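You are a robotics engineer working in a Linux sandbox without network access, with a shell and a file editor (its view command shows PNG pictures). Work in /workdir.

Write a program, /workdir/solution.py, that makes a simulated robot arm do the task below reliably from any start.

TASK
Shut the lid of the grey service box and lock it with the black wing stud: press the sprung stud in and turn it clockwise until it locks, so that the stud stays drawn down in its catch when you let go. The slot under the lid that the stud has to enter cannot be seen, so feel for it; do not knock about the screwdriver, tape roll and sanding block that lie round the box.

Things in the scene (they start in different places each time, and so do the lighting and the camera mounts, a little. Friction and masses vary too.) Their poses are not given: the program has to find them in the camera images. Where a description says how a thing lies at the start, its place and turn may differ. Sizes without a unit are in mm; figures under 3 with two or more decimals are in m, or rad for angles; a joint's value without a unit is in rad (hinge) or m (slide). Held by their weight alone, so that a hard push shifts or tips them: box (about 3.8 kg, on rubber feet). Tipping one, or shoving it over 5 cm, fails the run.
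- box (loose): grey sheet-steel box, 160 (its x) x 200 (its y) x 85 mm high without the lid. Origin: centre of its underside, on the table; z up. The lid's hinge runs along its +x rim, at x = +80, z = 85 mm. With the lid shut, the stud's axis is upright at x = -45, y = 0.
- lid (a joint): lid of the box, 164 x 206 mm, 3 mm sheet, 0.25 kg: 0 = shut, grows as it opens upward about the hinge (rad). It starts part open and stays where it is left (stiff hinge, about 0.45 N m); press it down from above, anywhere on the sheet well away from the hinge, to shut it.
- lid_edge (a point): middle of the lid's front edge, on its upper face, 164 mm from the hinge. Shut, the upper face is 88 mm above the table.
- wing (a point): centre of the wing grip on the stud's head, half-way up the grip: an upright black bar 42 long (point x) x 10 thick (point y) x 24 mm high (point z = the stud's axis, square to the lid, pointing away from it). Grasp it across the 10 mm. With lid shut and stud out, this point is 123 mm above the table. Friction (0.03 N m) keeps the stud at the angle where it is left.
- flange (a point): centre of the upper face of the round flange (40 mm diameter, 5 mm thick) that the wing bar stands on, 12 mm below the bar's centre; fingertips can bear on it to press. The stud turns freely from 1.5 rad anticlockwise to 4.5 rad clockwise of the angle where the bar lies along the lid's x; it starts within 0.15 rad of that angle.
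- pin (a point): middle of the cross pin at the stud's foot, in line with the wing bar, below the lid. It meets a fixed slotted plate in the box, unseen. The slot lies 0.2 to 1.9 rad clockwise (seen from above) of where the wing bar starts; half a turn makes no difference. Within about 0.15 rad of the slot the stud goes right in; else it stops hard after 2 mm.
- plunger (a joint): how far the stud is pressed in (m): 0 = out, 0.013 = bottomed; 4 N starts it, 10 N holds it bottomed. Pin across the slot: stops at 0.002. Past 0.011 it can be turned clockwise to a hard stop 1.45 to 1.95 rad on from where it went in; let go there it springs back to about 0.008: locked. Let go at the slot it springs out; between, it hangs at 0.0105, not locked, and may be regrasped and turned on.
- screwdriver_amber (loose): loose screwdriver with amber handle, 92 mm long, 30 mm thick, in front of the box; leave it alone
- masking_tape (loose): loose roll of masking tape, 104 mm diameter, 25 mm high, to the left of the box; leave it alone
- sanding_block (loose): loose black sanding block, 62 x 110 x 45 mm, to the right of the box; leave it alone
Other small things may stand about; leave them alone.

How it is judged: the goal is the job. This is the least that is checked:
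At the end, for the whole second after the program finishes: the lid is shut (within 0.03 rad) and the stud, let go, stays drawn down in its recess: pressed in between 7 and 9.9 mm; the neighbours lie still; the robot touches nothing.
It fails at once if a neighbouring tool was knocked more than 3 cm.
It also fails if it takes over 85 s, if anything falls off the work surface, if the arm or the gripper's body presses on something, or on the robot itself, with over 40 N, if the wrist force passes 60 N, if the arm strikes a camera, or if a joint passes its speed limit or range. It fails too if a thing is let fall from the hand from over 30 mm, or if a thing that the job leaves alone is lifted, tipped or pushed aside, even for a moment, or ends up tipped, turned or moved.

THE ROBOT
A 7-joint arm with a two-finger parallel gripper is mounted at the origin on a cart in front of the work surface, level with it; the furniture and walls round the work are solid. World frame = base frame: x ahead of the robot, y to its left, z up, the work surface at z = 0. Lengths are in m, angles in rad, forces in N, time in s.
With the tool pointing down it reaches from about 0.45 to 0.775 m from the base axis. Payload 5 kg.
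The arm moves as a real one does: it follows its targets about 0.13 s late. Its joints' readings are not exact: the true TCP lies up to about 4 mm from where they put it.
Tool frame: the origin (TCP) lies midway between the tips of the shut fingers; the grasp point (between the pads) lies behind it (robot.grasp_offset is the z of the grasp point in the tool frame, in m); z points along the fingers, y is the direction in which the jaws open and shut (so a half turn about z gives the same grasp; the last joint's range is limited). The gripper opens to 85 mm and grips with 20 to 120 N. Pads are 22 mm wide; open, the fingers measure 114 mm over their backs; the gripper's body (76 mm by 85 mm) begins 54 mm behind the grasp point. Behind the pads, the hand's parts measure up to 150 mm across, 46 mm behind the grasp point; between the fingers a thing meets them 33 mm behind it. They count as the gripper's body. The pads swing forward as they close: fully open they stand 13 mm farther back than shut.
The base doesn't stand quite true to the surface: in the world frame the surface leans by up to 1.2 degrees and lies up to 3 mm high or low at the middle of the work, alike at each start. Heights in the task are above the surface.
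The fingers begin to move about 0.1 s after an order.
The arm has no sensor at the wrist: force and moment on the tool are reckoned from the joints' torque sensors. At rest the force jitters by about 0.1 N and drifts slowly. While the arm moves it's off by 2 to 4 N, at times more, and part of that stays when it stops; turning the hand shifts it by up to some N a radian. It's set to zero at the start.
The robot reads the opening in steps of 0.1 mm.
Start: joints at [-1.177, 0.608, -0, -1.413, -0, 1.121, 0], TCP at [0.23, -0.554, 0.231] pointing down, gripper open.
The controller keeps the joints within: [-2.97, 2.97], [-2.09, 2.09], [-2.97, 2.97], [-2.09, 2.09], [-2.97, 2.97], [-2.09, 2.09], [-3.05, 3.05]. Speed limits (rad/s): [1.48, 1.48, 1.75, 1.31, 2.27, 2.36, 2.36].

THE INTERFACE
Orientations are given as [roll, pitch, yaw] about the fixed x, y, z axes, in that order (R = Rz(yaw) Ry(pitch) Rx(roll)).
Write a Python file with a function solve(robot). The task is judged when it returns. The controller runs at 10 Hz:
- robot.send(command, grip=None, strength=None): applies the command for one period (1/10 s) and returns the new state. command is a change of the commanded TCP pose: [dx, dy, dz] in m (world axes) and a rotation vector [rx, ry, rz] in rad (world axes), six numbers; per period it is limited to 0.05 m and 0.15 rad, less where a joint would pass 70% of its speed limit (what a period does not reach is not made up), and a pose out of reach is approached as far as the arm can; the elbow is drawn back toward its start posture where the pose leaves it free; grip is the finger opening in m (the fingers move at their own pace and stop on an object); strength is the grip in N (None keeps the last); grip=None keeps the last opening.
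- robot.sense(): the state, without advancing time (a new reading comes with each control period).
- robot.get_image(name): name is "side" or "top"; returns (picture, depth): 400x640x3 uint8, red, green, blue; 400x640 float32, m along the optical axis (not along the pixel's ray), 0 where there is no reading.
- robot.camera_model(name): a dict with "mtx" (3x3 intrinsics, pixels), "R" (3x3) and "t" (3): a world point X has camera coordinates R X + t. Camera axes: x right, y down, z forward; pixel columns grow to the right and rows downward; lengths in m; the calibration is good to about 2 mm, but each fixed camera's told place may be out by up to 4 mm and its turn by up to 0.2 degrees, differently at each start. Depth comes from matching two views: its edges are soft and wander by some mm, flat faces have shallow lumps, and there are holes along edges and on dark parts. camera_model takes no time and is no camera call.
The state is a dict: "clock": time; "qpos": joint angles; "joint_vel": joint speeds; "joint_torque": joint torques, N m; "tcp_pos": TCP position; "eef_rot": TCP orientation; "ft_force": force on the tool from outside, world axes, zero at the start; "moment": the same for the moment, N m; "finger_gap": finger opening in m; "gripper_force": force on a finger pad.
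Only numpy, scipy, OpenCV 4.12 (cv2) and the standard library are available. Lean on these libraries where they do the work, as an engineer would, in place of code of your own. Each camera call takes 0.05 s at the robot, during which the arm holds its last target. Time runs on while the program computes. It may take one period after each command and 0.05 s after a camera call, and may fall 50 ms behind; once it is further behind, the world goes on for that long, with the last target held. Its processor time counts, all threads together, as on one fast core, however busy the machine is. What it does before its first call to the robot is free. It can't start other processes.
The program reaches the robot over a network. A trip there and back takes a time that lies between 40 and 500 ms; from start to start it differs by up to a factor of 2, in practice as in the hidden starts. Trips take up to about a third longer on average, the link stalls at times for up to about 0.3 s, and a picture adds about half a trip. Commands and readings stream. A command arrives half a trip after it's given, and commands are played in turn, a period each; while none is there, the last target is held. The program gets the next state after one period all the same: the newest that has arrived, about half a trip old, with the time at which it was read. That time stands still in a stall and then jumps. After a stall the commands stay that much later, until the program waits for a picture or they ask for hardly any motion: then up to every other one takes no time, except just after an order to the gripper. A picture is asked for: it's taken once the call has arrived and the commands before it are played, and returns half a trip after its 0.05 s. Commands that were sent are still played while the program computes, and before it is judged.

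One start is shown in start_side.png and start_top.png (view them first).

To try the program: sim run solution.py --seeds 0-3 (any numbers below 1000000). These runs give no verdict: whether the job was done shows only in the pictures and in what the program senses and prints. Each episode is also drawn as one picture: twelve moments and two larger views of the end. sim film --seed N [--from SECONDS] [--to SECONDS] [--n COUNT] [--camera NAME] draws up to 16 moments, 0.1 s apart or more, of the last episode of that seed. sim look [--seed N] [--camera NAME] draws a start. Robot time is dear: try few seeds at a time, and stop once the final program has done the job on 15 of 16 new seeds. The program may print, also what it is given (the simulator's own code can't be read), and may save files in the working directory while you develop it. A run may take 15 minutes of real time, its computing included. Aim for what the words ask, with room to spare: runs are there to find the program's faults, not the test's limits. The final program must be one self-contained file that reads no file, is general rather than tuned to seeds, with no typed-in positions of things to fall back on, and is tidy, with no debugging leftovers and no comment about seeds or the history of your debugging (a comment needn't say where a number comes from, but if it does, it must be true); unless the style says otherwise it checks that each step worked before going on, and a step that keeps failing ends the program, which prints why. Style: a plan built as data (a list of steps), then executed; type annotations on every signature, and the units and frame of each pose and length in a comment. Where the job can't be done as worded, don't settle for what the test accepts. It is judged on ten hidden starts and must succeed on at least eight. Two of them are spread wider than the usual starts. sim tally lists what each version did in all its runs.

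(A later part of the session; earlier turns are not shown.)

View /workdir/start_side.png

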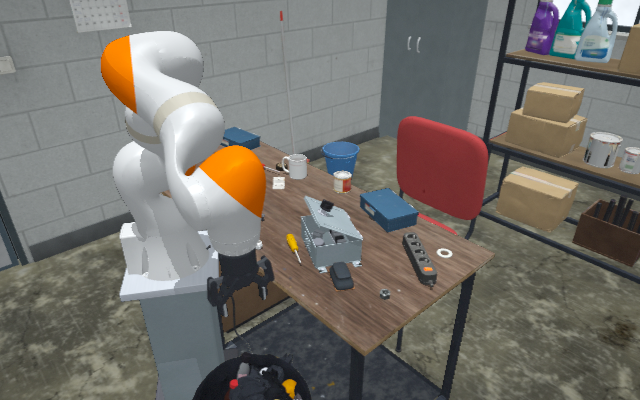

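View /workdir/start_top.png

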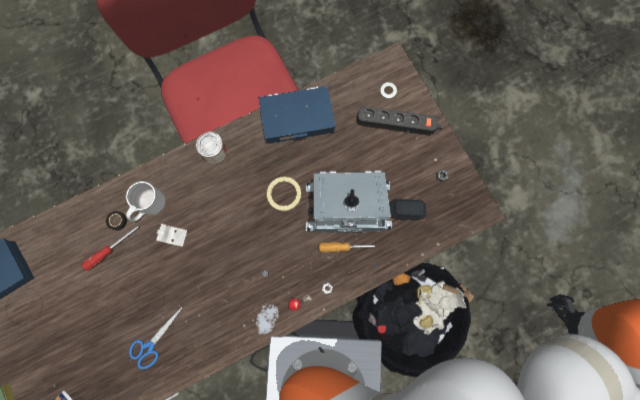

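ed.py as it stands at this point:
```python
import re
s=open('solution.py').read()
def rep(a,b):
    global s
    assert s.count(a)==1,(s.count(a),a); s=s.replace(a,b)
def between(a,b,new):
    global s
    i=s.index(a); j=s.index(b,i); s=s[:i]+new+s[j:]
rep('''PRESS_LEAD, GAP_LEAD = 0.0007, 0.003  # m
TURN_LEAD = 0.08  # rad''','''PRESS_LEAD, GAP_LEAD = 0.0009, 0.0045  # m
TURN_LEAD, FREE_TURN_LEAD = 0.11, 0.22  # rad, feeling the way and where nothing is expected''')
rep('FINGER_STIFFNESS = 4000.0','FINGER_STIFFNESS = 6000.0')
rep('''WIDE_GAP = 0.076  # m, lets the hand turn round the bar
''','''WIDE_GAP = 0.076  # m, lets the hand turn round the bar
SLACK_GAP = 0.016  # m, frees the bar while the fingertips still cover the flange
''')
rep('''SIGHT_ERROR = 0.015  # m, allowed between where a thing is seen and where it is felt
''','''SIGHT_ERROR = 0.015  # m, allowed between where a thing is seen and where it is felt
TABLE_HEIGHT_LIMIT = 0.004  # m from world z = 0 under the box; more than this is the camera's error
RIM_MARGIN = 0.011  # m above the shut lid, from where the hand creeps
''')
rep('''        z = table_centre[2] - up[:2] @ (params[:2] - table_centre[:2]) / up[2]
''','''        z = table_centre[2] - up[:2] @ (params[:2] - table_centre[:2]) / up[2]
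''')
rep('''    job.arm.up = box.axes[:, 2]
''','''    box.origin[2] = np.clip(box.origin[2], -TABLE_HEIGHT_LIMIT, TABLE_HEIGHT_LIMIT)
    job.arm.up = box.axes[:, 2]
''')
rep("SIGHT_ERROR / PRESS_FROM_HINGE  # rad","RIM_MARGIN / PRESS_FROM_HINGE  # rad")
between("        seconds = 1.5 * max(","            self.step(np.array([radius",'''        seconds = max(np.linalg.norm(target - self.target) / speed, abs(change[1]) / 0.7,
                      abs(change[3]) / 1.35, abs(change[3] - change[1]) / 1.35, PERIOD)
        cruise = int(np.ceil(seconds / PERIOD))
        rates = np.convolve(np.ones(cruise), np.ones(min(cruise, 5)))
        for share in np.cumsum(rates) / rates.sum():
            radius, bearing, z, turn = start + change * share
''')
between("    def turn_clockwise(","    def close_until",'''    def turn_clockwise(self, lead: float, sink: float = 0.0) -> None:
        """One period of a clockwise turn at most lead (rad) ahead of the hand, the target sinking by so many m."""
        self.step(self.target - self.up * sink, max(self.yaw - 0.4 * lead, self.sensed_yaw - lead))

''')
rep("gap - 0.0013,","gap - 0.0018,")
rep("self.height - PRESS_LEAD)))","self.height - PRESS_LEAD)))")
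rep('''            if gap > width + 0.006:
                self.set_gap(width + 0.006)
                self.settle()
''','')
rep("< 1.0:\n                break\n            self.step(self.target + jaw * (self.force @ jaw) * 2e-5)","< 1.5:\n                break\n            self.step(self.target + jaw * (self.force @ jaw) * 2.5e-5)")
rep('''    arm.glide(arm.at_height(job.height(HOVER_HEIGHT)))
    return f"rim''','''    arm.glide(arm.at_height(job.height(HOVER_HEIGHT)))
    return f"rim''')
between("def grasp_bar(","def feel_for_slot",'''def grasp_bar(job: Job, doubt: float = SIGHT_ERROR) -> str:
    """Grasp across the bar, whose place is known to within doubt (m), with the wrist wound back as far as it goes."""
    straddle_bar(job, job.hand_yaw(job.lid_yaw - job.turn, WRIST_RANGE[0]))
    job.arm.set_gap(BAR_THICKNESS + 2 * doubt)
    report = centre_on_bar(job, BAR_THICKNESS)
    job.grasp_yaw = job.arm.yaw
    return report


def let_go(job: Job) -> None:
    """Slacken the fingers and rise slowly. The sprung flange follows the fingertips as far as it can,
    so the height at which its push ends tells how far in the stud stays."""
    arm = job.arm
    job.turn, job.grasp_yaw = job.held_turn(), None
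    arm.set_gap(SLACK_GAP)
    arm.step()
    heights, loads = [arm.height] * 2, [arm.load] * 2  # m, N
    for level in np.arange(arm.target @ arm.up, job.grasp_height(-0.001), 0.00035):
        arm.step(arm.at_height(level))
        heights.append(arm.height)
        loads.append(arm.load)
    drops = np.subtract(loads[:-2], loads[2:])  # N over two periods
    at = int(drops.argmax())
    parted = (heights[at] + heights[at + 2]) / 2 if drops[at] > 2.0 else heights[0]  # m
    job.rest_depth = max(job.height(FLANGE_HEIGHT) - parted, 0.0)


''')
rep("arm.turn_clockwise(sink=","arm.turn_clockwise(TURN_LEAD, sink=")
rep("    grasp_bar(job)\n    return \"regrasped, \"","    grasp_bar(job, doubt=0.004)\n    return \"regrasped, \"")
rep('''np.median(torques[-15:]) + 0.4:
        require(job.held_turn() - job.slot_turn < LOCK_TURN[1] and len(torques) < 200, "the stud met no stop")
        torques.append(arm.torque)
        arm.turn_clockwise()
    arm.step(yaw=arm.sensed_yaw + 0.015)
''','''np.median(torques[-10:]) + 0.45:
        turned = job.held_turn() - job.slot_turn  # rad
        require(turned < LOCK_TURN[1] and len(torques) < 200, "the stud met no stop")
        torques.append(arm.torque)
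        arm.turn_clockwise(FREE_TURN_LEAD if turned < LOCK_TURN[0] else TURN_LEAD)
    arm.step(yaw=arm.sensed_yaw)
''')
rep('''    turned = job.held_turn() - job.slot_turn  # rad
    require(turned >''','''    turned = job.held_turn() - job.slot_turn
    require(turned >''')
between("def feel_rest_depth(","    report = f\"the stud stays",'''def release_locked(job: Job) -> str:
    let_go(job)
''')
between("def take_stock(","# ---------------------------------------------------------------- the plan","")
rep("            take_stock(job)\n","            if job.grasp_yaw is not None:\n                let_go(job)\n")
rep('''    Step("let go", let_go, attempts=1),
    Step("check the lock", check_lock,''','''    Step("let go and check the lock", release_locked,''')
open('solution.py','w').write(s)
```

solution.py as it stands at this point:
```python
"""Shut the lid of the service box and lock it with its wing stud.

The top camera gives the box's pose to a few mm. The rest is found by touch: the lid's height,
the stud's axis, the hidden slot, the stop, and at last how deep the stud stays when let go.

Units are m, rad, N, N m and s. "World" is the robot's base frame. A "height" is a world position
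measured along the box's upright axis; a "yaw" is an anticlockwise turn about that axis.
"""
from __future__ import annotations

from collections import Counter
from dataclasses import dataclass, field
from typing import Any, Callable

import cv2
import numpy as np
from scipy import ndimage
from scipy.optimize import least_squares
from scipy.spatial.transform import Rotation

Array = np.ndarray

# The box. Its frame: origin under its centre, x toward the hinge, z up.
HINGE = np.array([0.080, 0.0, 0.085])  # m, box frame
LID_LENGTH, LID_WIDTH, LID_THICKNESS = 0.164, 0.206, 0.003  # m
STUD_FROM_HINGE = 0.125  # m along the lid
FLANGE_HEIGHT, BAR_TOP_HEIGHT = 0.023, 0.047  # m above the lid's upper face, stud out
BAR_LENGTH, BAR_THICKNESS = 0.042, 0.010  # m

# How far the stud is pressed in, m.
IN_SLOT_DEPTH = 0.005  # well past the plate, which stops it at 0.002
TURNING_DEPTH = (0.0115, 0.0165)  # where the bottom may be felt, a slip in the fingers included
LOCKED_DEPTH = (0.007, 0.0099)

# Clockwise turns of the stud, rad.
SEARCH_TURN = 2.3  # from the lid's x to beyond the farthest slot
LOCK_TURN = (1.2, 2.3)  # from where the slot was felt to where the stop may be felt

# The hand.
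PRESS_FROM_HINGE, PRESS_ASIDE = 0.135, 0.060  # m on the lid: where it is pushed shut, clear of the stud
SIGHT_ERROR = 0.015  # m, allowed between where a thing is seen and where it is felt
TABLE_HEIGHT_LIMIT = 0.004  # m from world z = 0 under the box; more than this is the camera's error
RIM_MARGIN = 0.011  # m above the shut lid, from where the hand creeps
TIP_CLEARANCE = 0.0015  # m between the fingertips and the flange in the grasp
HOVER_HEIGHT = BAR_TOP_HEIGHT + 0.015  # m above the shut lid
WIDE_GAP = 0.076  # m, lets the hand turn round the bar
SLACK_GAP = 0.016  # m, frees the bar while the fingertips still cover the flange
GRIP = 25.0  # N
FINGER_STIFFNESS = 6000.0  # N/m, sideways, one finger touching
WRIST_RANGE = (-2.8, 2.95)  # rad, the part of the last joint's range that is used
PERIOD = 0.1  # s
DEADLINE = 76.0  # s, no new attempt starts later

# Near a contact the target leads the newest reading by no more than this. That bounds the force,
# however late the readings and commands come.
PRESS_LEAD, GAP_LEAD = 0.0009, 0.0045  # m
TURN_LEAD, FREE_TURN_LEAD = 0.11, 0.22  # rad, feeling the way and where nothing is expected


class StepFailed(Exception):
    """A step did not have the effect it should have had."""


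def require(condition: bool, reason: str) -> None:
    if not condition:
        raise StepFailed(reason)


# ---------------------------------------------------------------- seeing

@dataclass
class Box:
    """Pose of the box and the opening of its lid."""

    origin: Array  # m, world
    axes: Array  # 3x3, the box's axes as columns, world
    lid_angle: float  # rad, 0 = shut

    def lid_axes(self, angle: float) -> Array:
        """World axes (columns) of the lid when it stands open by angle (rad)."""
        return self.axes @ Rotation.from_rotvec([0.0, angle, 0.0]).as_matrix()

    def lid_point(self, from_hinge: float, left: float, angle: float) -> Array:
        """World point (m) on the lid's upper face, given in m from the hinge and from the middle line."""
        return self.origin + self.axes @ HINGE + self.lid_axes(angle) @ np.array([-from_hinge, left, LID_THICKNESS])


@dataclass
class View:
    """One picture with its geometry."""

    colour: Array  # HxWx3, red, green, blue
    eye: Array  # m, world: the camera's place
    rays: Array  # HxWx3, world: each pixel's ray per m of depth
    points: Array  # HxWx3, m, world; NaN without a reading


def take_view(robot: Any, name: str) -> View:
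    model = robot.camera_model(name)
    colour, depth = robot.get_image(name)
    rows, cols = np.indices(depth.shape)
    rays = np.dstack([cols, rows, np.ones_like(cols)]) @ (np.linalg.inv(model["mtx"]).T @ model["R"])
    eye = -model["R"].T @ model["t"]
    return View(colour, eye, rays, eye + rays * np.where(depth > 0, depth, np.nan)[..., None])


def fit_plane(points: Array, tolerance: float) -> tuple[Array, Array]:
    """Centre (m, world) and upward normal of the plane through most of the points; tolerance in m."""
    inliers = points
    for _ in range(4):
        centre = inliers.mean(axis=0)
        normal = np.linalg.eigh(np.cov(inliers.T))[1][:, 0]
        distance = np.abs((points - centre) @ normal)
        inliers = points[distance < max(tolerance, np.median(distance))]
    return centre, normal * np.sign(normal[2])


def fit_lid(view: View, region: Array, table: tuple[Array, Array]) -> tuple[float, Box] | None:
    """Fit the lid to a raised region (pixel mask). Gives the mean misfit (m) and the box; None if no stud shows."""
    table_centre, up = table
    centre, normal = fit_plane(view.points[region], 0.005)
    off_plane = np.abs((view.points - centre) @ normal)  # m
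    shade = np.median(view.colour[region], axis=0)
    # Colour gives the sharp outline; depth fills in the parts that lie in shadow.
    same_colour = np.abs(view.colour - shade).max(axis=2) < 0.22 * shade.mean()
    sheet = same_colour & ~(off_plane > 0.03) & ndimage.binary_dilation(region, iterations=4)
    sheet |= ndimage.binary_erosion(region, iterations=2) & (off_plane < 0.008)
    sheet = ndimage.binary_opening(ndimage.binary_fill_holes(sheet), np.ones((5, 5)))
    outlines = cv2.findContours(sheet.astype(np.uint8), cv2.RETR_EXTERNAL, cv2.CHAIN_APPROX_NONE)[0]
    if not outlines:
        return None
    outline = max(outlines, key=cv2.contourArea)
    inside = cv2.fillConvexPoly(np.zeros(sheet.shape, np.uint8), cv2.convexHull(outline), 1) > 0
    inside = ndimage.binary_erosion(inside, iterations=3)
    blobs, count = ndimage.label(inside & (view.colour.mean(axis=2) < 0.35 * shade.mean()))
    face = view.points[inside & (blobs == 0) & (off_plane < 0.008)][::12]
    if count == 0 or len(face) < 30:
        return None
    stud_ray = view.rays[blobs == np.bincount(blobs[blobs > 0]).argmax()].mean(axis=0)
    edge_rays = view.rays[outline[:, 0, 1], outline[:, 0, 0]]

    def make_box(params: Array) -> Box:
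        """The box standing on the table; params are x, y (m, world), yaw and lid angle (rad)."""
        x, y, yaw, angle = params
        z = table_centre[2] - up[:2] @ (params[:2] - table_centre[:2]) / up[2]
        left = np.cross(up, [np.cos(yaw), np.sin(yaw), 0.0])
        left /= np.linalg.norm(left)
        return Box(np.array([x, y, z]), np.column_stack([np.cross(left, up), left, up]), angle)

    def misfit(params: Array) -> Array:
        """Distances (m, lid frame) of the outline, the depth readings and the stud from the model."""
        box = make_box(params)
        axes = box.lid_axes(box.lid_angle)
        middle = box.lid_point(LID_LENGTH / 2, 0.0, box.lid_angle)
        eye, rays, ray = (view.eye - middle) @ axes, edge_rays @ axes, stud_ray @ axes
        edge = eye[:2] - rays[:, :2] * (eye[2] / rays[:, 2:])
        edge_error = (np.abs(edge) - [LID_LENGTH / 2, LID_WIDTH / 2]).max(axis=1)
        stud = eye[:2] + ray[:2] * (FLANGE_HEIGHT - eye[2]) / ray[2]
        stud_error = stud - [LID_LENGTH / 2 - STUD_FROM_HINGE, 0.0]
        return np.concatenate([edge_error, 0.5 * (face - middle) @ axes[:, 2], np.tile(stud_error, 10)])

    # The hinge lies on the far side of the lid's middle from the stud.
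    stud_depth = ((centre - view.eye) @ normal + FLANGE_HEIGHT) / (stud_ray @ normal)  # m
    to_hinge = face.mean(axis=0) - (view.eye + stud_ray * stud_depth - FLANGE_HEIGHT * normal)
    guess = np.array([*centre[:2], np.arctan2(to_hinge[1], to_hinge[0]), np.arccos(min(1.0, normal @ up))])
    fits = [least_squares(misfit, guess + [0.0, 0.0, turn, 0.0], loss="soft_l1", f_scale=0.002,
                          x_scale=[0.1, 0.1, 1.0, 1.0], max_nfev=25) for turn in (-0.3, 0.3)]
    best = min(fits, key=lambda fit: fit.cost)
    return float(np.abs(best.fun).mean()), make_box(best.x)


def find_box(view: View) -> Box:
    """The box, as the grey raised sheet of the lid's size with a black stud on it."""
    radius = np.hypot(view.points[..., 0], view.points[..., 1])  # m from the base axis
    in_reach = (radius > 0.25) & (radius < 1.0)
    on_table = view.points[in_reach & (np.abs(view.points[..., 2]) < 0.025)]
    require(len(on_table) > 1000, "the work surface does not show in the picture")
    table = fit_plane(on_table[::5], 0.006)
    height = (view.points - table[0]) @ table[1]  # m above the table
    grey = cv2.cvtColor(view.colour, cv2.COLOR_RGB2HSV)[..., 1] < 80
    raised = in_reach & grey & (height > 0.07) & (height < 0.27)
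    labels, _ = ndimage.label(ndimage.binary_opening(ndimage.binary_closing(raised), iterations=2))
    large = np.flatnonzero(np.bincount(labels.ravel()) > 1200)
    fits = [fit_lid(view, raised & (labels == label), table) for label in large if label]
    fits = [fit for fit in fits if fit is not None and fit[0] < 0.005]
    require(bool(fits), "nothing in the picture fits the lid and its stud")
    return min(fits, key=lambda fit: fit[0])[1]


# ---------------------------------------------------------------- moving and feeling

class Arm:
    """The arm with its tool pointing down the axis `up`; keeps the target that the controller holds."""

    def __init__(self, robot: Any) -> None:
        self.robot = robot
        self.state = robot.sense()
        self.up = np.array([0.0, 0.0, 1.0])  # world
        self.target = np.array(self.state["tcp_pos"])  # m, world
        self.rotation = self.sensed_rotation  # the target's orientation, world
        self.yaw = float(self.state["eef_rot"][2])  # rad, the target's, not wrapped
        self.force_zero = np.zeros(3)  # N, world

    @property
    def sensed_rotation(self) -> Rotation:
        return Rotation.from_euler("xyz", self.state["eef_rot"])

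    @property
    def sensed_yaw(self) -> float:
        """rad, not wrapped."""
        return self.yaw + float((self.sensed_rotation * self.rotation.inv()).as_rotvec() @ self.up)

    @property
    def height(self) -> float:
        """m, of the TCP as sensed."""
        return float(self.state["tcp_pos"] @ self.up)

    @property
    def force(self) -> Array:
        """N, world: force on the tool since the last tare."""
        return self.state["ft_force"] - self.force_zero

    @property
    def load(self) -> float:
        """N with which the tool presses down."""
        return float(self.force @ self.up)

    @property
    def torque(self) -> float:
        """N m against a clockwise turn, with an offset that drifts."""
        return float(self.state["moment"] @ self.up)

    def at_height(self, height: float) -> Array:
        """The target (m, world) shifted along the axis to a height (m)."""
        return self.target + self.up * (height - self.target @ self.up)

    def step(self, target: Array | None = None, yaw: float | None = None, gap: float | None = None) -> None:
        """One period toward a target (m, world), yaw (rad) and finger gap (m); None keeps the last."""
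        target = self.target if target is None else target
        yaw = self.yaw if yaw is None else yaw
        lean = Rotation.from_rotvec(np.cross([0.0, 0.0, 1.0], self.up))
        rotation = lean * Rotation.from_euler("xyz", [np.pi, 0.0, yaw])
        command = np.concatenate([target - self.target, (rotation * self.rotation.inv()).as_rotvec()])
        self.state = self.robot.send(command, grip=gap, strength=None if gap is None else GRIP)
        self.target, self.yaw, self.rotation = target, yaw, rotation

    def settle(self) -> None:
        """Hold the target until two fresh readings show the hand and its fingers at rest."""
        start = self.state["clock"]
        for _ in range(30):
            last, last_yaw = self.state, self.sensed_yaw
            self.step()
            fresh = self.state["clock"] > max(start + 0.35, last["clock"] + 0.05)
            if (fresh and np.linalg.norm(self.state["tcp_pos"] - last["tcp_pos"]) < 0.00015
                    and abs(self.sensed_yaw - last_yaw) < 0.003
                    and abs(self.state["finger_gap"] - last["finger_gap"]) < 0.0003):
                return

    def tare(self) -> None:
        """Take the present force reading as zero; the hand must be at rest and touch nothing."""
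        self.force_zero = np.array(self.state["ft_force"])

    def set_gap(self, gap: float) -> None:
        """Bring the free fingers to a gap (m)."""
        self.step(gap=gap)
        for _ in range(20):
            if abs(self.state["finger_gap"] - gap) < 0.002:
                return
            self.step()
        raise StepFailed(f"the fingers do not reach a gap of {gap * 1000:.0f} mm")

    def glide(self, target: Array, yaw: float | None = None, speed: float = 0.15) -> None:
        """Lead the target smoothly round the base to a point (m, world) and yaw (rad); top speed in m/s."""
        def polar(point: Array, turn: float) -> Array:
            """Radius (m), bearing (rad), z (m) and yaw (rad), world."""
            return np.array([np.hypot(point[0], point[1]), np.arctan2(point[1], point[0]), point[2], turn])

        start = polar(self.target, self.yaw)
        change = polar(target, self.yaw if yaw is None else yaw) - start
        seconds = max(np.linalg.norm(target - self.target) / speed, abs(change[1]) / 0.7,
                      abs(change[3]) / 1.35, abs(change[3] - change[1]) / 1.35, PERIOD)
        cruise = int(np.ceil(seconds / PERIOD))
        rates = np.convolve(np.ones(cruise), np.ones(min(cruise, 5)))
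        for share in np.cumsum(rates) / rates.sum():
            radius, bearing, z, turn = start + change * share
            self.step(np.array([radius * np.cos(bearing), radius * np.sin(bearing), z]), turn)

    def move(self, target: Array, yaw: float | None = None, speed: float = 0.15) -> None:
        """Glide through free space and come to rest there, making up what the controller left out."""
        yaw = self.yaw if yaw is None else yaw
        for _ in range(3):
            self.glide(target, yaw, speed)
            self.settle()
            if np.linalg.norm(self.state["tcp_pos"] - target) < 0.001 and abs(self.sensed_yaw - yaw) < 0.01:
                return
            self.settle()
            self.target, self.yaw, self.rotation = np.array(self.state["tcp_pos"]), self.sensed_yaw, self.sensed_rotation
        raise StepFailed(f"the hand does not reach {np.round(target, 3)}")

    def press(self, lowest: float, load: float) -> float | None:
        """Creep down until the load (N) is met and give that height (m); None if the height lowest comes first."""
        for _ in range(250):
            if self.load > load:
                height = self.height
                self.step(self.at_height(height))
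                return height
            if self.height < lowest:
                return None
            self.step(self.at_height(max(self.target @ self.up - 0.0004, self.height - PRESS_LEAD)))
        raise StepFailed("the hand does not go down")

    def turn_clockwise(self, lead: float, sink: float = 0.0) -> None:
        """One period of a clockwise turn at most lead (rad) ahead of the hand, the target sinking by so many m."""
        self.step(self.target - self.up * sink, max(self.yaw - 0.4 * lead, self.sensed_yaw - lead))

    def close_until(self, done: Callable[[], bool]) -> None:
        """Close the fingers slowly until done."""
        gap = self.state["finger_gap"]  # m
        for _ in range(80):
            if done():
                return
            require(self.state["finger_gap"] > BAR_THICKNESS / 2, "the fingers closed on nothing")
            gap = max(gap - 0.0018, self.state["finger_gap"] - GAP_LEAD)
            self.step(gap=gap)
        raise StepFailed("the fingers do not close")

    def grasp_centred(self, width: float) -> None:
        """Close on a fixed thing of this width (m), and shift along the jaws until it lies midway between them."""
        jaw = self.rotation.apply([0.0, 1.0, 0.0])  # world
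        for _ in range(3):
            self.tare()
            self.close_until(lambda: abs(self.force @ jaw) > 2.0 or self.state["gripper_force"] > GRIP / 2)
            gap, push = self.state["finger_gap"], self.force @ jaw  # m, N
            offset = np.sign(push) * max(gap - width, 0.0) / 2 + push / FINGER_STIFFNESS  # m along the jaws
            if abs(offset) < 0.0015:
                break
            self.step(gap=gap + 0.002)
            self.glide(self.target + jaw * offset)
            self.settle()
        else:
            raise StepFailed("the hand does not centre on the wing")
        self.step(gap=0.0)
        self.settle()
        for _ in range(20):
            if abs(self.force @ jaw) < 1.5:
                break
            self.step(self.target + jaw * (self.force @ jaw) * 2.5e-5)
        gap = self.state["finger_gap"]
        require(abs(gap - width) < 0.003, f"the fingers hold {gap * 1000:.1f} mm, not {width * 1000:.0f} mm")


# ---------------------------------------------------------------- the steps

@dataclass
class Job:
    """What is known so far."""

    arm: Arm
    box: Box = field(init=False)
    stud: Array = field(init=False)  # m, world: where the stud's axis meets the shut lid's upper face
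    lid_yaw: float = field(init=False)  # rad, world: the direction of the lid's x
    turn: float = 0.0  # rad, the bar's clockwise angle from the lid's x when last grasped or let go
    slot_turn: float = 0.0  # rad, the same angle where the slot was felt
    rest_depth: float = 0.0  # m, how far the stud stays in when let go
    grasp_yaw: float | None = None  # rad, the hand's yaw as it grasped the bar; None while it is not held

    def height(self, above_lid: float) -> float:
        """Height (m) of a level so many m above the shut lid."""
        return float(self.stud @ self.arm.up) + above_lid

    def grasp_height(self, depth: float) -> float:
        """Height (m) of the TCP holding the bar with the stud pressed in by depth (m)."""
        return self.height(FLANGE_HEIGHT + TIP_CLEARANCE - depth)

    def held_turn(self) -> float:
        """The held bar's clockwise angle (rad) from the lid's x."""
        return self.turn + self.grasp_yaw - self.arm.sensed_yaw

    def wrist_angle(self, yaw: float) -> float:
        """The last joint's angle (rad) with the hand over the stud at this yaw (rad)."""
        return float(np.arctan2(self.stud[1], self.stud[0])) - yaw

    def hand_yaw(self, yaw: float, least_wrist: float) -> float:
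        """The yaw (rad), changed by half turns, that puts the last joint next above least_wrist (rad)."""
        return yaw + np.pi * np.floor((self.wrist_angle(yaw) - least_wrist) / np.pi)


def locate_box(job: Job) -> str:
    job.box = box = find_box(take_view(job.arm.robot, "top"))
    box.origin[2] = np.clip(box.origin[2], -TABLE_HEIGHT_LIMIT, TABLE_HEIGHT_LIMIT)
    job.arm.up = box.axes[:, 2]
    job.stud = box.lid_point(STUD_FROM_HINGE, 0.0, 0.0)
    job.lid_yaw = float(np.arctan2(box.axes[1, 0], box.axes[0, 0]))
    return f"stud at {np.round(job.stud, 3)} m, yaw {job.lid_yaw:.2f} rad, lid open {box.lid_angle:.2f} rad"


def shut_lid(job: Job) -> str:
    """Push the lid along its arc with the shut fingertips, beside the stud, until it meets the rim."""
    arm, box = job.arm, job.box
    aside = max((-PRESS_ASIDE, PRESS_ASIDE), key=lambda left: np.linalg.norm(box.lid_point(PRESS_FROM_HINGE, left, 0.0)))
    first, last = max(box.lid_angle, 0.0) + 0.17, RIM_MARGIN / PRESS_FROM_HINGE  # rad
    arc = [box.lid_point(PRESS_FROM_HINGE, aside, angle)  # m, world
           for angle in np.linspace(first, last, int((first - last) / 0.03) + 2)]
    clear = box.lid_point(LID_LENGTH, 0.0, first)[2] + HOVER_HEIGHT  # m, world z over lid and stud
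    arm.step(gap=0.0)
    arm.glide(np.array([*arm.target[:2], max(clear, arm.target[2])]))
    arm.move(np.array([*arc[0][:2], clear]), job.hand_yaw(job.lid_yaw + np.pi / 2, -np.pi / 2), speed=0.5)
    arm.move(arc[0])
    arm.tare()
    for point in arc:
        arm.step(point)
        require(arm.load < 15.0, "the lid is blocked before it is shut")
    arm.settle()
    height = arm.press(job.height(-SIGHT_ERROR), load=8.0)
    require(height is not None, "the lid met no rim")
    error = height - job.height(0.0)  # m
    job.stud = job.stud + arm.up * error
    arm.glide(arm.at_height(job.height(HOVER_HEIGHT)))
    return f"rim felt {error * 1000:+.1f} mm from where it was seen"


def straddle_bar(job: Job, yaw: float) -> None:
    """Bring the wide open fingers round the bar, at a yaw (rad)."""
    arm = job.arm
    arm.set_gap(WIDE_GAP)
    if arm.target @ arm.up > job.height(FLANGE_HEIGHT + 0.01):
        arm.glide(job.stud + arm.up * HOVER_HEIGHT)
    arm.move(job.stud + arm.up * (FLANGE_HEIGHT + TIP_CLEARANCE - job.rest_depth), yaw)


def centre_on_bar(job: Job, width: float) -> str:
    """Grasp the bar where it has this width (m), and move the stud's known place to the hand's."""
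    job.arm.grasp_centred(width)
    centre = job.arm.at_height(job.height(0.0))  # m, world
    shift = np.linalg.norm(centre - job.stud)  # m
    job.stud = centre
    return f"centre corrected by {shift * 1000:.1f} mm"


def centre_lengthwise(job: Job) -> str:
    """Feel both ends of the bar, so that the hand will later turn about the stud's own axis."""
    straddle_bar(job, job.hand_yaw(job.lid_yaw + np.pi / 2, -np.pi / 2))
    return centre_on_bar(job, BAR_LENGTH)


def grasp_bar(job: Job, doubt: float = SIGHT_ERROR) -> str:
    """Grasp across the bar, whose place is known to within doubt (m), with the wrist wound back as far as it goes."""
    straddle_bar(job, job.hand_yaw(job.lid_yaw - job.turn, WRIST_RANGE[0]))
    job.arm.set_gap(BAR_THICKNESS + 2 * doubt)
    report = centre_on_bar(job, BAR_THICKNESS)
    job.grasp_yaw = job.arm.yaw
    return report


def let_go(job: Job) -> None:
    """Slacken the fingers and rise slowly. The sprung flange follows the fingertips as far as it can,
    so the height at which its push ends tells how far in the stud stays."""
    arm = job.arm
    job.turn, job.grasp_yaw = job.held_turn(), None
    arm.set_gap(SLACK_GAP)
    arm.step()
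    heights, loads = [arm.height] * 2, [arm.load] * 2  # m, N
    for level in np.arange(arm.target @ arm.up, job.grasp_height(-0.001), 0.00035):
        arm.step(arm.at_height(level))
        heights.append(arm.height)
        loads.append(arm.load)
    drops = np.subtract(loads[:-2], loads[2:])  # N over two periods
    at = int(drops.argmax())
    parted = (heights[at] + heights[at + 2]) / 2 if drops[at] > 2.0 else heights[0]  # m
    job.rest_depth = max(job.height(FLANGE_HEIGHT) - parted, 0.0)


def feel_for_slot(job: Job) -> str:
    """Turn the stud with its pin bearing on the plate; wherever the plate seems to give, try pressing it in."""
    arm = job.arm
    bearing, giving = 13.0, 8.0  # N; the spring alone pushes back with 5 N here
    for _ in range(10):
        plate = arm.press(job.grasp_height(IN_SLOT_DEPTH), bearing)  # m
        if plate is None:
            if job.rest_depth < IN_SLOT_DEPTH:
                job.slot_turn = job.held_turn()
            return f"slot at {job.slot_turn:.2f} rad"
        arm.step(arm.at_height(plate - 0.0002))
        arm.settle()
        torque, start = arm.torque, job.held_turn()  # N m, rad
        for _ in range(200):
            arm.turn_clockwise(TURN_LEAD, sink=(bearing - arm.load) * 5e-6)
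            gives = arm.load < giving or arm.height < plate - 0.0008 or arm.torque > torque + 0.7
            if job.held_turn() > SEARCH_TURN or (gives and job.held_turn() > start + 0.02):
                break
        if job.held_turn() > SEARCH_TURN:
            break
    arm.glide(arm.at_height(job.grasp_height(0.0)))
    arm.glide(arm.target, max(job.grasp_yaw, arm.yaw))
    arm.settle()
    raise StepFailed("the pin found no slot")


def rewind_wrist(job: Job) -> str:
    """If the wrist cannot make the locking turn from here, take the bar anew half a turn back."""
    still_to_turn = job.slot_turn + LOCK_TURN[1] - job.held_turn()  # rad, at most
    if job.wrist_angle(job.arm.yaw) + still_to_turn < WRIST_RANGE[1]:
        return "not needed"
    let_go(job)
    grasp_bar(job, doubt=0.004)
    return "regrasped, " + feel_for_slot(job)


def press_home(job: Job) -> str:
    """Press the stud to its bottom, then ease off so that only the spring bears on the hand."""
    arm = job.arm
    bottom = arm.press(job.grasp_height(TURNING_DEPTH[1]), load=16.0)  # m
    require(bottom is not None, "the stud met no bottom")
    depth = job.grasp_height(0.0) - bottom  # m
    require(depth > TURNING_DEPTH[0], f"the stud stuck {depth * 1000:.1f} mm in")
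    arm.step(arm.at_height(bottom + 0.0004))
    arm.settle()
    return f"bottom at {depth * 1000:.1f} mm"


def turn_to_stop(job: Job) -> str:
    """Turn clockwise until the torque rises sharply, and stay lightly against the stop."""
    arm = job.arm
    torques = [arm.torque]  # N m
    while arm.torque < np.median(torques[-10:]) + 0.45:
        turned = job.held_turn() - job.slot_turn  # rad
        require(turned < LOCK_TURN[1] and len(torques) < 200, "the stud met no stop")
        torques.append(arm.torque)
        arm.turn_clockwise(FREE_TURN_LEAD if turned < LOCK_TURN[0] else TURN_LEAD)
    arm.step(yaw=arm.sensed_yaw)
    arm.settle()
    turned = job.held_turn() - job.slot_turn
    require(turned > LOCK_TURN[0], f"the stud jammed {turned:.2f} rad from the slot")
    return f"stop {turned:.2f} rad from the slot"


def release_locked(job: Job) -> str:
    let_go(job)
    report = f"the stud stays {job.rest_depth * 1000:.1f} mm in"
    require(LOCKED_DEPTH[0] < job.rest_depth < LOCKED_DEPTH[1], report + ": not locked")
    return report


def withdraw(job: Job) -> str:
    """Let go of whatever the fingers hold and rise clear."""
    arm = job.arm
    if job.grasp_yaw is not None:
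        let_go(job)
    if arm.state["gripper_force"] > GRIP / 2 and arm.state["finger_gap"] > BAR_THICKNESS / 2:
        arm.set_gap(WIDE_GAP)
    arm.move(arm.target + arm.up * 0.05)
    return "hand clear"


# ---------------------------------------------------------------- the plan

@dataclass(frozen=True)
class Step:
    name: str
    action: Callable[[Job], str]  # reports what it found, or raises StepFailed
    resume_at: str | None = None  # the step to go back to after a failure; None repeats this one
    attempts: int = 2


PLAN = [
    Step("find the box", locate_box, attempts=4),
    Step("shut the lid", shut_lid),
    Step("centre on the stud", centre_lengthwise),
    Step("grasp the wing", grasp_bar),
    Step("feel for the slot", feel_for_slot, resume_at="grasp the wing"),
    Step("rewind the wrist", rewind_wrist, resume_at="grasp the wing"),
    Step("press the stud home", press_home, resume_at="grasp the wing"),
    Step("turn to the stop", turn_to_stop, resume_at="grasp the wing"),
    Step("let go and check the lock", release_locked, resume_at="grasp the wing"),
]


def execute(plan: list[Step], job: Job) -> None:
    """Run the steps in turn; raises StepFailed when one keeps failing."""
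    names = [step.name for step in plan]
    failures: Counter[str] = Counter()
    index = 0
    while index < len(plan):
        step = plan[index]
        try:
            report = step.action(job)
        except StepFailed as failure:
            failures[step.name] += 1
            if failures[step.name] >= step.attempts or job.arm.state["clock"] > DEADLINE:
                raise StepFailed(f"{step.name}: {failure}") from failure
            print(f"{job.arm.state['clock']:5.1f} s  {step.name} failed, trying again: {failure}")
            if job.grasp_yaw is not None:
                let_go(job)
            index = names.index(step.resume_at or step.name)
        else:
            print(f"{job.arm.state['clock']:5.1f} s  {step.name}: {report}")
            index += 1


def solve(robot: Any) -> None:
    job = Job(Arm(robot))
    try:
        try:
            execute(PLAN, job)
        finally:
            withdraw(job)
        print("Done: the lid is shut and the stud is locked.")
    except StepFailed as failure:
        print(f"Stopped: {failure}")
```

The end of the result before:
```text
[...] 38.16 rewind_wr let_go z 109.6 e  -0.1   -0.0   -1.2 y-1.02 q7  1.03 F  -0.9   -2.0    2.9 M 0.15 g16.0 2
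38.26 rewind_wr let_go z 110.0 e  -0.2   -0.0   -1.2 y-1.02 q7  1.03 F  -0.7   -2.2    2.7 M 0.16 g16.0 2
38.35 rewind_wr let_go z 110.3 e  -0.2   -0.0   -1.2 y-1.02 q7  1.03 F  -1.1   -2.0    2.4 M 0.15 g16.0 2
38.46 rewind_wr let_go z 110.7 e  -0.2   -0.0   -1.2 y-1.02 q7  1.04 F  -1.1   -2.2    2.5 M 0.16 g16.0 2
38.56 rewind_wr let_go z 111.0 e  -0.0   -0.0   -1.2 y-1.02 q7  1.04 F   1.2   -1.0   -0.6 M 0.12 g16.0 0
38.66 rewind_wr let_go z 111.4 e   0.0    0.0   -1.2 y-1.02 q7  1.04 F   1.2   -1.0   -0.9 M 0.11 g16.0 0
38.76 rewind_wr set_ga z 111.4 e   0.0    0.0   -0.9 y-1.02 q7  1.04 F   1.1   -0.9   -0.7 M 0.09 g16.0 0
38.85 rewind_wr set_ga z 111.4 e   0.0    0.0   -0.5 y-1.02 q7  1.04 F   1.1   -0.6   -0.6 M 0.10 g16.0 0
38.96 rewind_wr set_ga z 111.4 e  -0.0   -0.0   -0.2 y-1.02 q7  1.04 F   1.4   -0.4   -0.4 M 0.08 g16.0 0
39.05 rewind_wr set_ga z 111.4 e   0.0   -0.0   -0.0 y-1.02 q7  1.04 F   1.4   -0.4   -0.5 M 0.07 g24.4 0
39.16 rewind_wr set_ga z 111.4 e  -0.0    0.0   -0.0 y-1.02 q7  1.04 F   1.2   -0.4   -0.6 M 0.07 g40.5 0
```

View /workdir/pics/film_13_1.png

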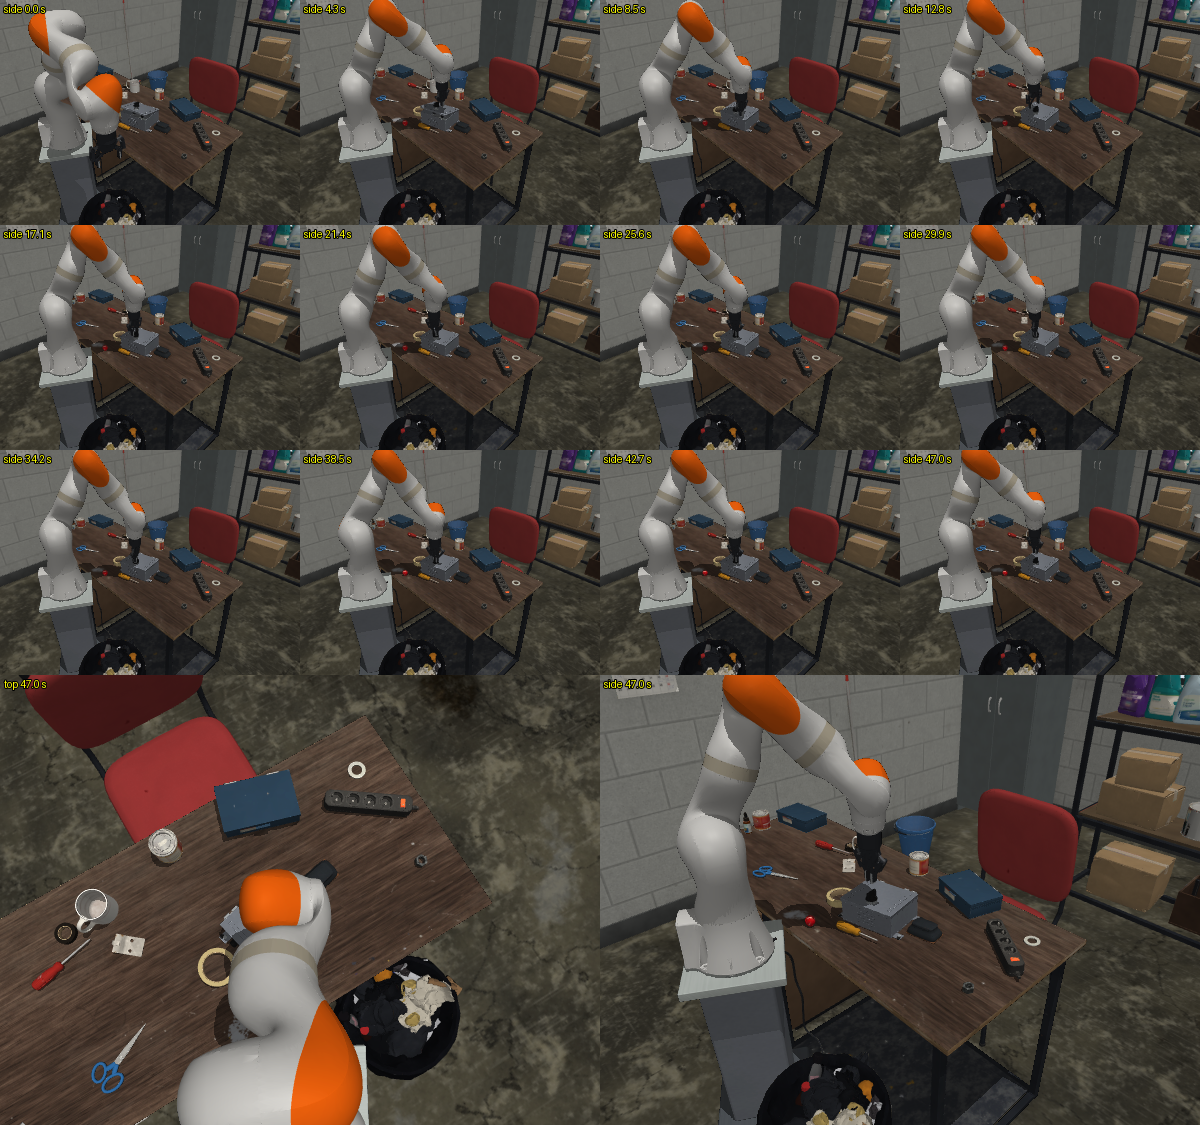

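```bash
cd /workdir; cat > rel.py <<'E'
import pickle,sys,glob,numpy as np
from scipy.spatial.transform import Rotation as R
for f in sys.argv[1:]:
    L=pickle.load(open(f,'rb'))
    T=[s for s in L if s['tag']=='turn_to_stop'][-14:]; r=[s for s in L if s['tag']=='release_locked']
    m0=r[-1]['moment'][2]; z0=np.mean([s['ft_force'][2] for s in r[-24:-18]]); y=T[-1]['eef_rot'][2]
    print(f); print('  turn',' '.join(f"{(s['eef_rot'][2]-y+np.pi)%(2*np.pi)-np.pi:.3f}:{s['moment'][2]-r[5]['moment'][2]:.2f}" for s in T))
    print('  rise',' '.join(f"{s['ft_force'][2]-z0:.1f}" for s in r[:26]))
    P=[s for s in L if s['tag']=='press_home']; print('  in',' '.join(f"{s['ft_force'][2]:.0f}" for s in P))
E
python3 rel.py data/log_*
```

```text
data/log_21816.pkl
  turn 0.283:0.13 0.247:0.13 0.216:0.05 0.176:0.07 0.141:0.16 0.109:0.25 0.069:0.37 0.035:0.57 0.000:0.84 -0.033:1.02 -0.047:0.94 -0.014:0.61 -0.003:0.61 0.000:0.60
  rise 8.7 9.3 7.2 8.8 8.6 8.6 8.5 4.9 3.8 3.7 3.1 2.8 3.5 4.7 5.8 6.9 3.6 -0.2 0.2 -0.1 0.1 0.1 0.1 -0.1 0.2 0.2
  in 11 11 11 11 11 11 11 12 12 12 12 12 12 11 11 10 9 8 8 8 8 8 8 8 8 8 8 9 9 9 9 9 10 14 21 27 26 12 9 10 10
data/log_28237.pkl
  turn 0.202:-0.05 0.172:-0.01 0.144:-0.02 0.116:-0.02 0.086:-0.02 0.057:0.11 0.032:0.28 0.000:0.44 -0.029:0.60 -0.056:0.78 -0.046:0.54 -0.011:0.32 -0.002:0.30 0.000:0.30
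  rise 11.2 11.3 8.8 10.0 10.1 10.0 10.1 7.5 6.2 5.5 5.0 4.5 4.7 4.9 5.6 6.5 6.9 3.2 0.0 0.1 -0.1 -0.0 0.0 0.1 -0.3 0.3
  in 3 3 3 3 3 4 3 3 3 4 4 4 4 4 4 4 5 4 5 5 5 5 5 5 5 5 6 6 6 6 6 6 6 6 7 7 7 7 7 7 7 7 7 7 11 14 17 20 22 15 7 7 7
data/log_33677.pkl
  turn 0.284:0.01 0.250:0.03 0.215:0.03 0.178:0.03 0.145:0.03 0.107:0.06 0.071:0.21 0.037:0.43 0.000:0.57 -0.032:0.74 -0.045:0.72 -0.014:0.42 -0.003:0.41 0.000:0.41
  rise 11.1 2.2 10.8 11.2 11.3 11.2 9.4 6.6 5.8 5.2 5.2 5.2 5.6 6.2 6.8 7.4 3.1 0.3 0.6 0.5 0.2 -0.1 0.1 0.3 -0.0 -0.3
  in 6 6 6 6 6 6 7 7 7 7 7 7 7 7 8 7 7 8 8 8 7 8 8 8 8 8 8 8 8 8 8 8 8 8 8 8 8 8 8 8 8 8 8 8 12 15 19 22 19 8 8 8
data/log_35515.pkl
  turn 0.288:-0.06 0.250:0.00 0.214:-0.07 0.182:-0.15 0.143:-0.06 0.107:-0.00 0.073:0.01 0.039:0.12 0.000:0.40 -0.031:0.61 -0.044:0.54 -0.015:0.29 -0.003:0.29 0.000:0.30
  rise 8.8 8.1 7.7 7.7 7.8 7.6 6.4 5.2 5.0 4.4 4.1 3.9 4.0 4.4 5.7 6.7 5.9 0.3 -0.2 -0.2 -0.6 -0.1 -0.2 -0.1 -0.1 0.4
  in 7 7 8 7 7 7 8 7 7 7 7 7 7 8 8 8 8 8 8 8 8 8 9 9 9 8 9 9 9 9 9 9 10 10 10 10 10 10 15 22 26 25 12 9 10 10
```

```bash
cd /workdir; cat > ed2.py <<'E'
exec(open('ed.py').read().split("rep('''PRESS_LEAD")[0])
between("    heights, loads = [arm.height] * 2","    job.rest_depth = max(",'''    heights, loads = [arm.height], [arm.load]  # m, N
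    for level in np.arange(arm.target @ arm.up, job.grasp_height(-0.001), 0.00035):
        arm.step(arm.at_height(level))
        heights.append(arm.height)
        loads.append(arm.load)
    drops = np.flatnonzero(np.subtract(loads[:-2], loads[2:]) > 2.0)
    parted = np.mean(heights[drops[-1]:drops[-1] + 2]) if len(drops) else heights[0]  # m
''')
rep('''    arm.step(yaw=arm.sensed_yaw)
''','''    wind_up = (arm.torque - np.median(torques[-10:])) / TWIST_STIFFNESS  # rad
    arm.step(yaw=arm.sensed_yaw + wind_up)
''')
rep('''until the torque rises sharply, and stay lightly against the stop."""''','''until the torque rises sharply, then unwind the hand so that the pin is not forced on the stop."""''')
rep('''WRIST_RANGE =''','''TWIST_STIFFNESS = 6.0  # N m/rad, of the hand holding the bar
WRIST_RANGE =''')
open('solution.py','w').write(s)
E
python3 ed2.py; rm data/log_*; cat solution.py wrap.py > dev.py; sim run dev.py --seeds 4-6 | grep -v drawn; python3 rel.py data/log_*
```

```text
seed 4: ran (64.61 s, 0.47 s of it while the program computed)
  peaks (forces smoothed over 0.04 s; joint_speed as a share of its limit): {'wrist_N': 23.47, 'joint_speed': 0.51}
  printed:
      0.0 s  find the box: stud at [0.521 0.018 0.084] m, yaw 0.06 rad, lid open 0.54 rad
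     12.3 s  shut the lid: rim felt +2.8 mm from where it was seen
     19.0 s  centre on the stud: centre corrected by 9.7 mm
     26.4 s  grasp the wing: centre corrected by 2.1 mm
     34.5 s  feel for the slot: slot at 1.38 rad
     46.3 s  rewind the wrist: regrasped, slot at 1.38 rad
     51.9 s  press the stud home: bottom at 13.5 mm
     56.6 s  turn to the stop: stop 1.83 rad from the slot
     61.1 s  let go and check the lock: the stud stays 7.9 mm in
    Done: the lid is shut and the stud is locked.
    log 50041
seed 5: ran (49.37 s, 0.2 s of it while the program computed)
  peaks (forces smoothed over 0.04 s; joint_speed as a share of its limit): {'wrist_N': 26.09, 'joint_speed': 0.48}
  printed:
      0.0 s  find the box: stud at [0.451 0.153 0.084] m, yaw -0.32 rad, lid open 0.35 rad
     11.3 s  shut the lid: rim felt +3.2 mm from where it was seen
     18.0 s  centre on the stud: centre corrected by 4.0 mm
     24.7 s  grasp the wing: centre corrected by 1.9 mm
     30.3 s  feel for the slot: slot at 0.61 rad
     30.3 s  rewind the wrist: not needed
     34.9 s  press the stud home: bottom at 13.4 mm
     40.9 s  turn to the stop: stop 1.94 rad from the slot
     45.5 s  let go and check the lock: the stud stays 8.0 mm in
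    Done: the lid is shut and the stud is locked.
    log 36276
seed 6: ran (68.22 s, 0.33 s of it while the program computed)
  peaks (forces smoothed over 0.04 s; joint_speed as a share of its limit): {'wrist_N': 26.57, 'joint_speed': 0.5}
  printed:
      0.0 s  find the box: stud at [0.486 0.082 0.088] m, yaw 0.44 rad, lid open 0.30 rad
     13.9 s  shut the lid: rim felt -1.2 mm from where it was seen
     21.6 s  centre on the stud: centre corrected by 3.6 mm
     28.5 s  grasp the wing: centre corrected by 0.0 mm
     36.2 s  feel for the slot: slot at 0.96 rad
     48.6 s  rewind the wrist: regrasped, slot at 0.96 rad
     54.7 s  press the stud home: bottom at 13.5 mm
     60.1 s  turn to the stop: stop 1.88 rad from the slot
     64.7 s  let go and check the lock: the stud stays 7.8 mm in
    Done: the lid is shut and the stud is locked.
    log 1199
3 run
data/log_1199.pkl
  turn 0.104:-0.60 0.075:-0.66 0.047:-0.56 0.018:-0.35 -0.011:-0.25 -0.040:-0.02 -0.068:0.15 -0.097:0.33 -0.125:0.47 -0.086:-0.33 -0.022:-0.24 -0.005:-0.14 -0.001:-0.05 0.000:-0.05
  rise 10.3 10.5 10.6 9.8 9.8 9.9 9.9 10.1 9.4 9.0 8.6 8.2 8.3 7.9 8.1 7.8 8.0 7.7 4.0 0.6 0.4 0.0 0.1 0.1 0.1 -0.1
  in 12 12 12 12 11 12 11 12 11 11 12 12 12 12 12 11 12 11 12 12 12 12 12 11 11 11 10 9 9 8 7 7 7 7 7 7 7 7 7 7 7 7 7 7 7 7 8 8 8 9 9 9 9 14 19 23 26 18 9 9 9
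data/log_36276.pkl
  turn 0.054:0.28 0.032:0.27 0.008:0.23 -0.016:0.46 -0.040:0.60 -0.062:0.73 -0.084:0.78 -0.108:0.89 -0.131:1.19 -0.079:0.52 -0.020:0.07 -0.004:0.04 -0.001:0.07 0.000:0.07
  rise 10.2 10.3 10.1 9.1 9.5 9.5 9.6 9.5 9.8 7.4 7.4 7.0 6.8 6.4 6.5 6.9 7.5 8.0 5.9 0.9 0.6 0.3 0.2 -0.1 0.0 0.0
  in 13 13 13 13 13 13 14 13 14 14 14 14 14 14 13 13 12 12 11 9 9 9 9 9 9 9 9 9 9 9 9 9 9 9 9 9 10 11 14 20 26 24 11 9 9 9
data/log_50041.pkl
  turn 0.153:-0.05 0.120:-0.07 0.088:-0.08 0.058:-0.06 0.023:0.01 -0.008:0.11 -0.039:0.29 -0.072:0.48 -0.105:0.65 -0.125:0.71 -0.056:0.01 -0.011:0.05 -0.002:0.04 0.000:0.03
  rise 7.8 7.9 6.7 6.8 6.9 7.0 6.4 5.5 4.9 4.7 4.8 4.8 4.8 4.9 5.7 6.0 4.9 -0.2 -0.7 -0.9 -0.9 -0.3 -0.0 0.0 -0.1 0.2
  in 7 7 7 7 7 7 7 7 7 7 7 8 8 7 8 8 8 8 7 8 8 8 8 8 8 8 8 8 8 9 9 9 9 9 9 10 10 10 10 10 10 9 9 9 9 9 9 9 13 17 22 23 12 9 9 9
```

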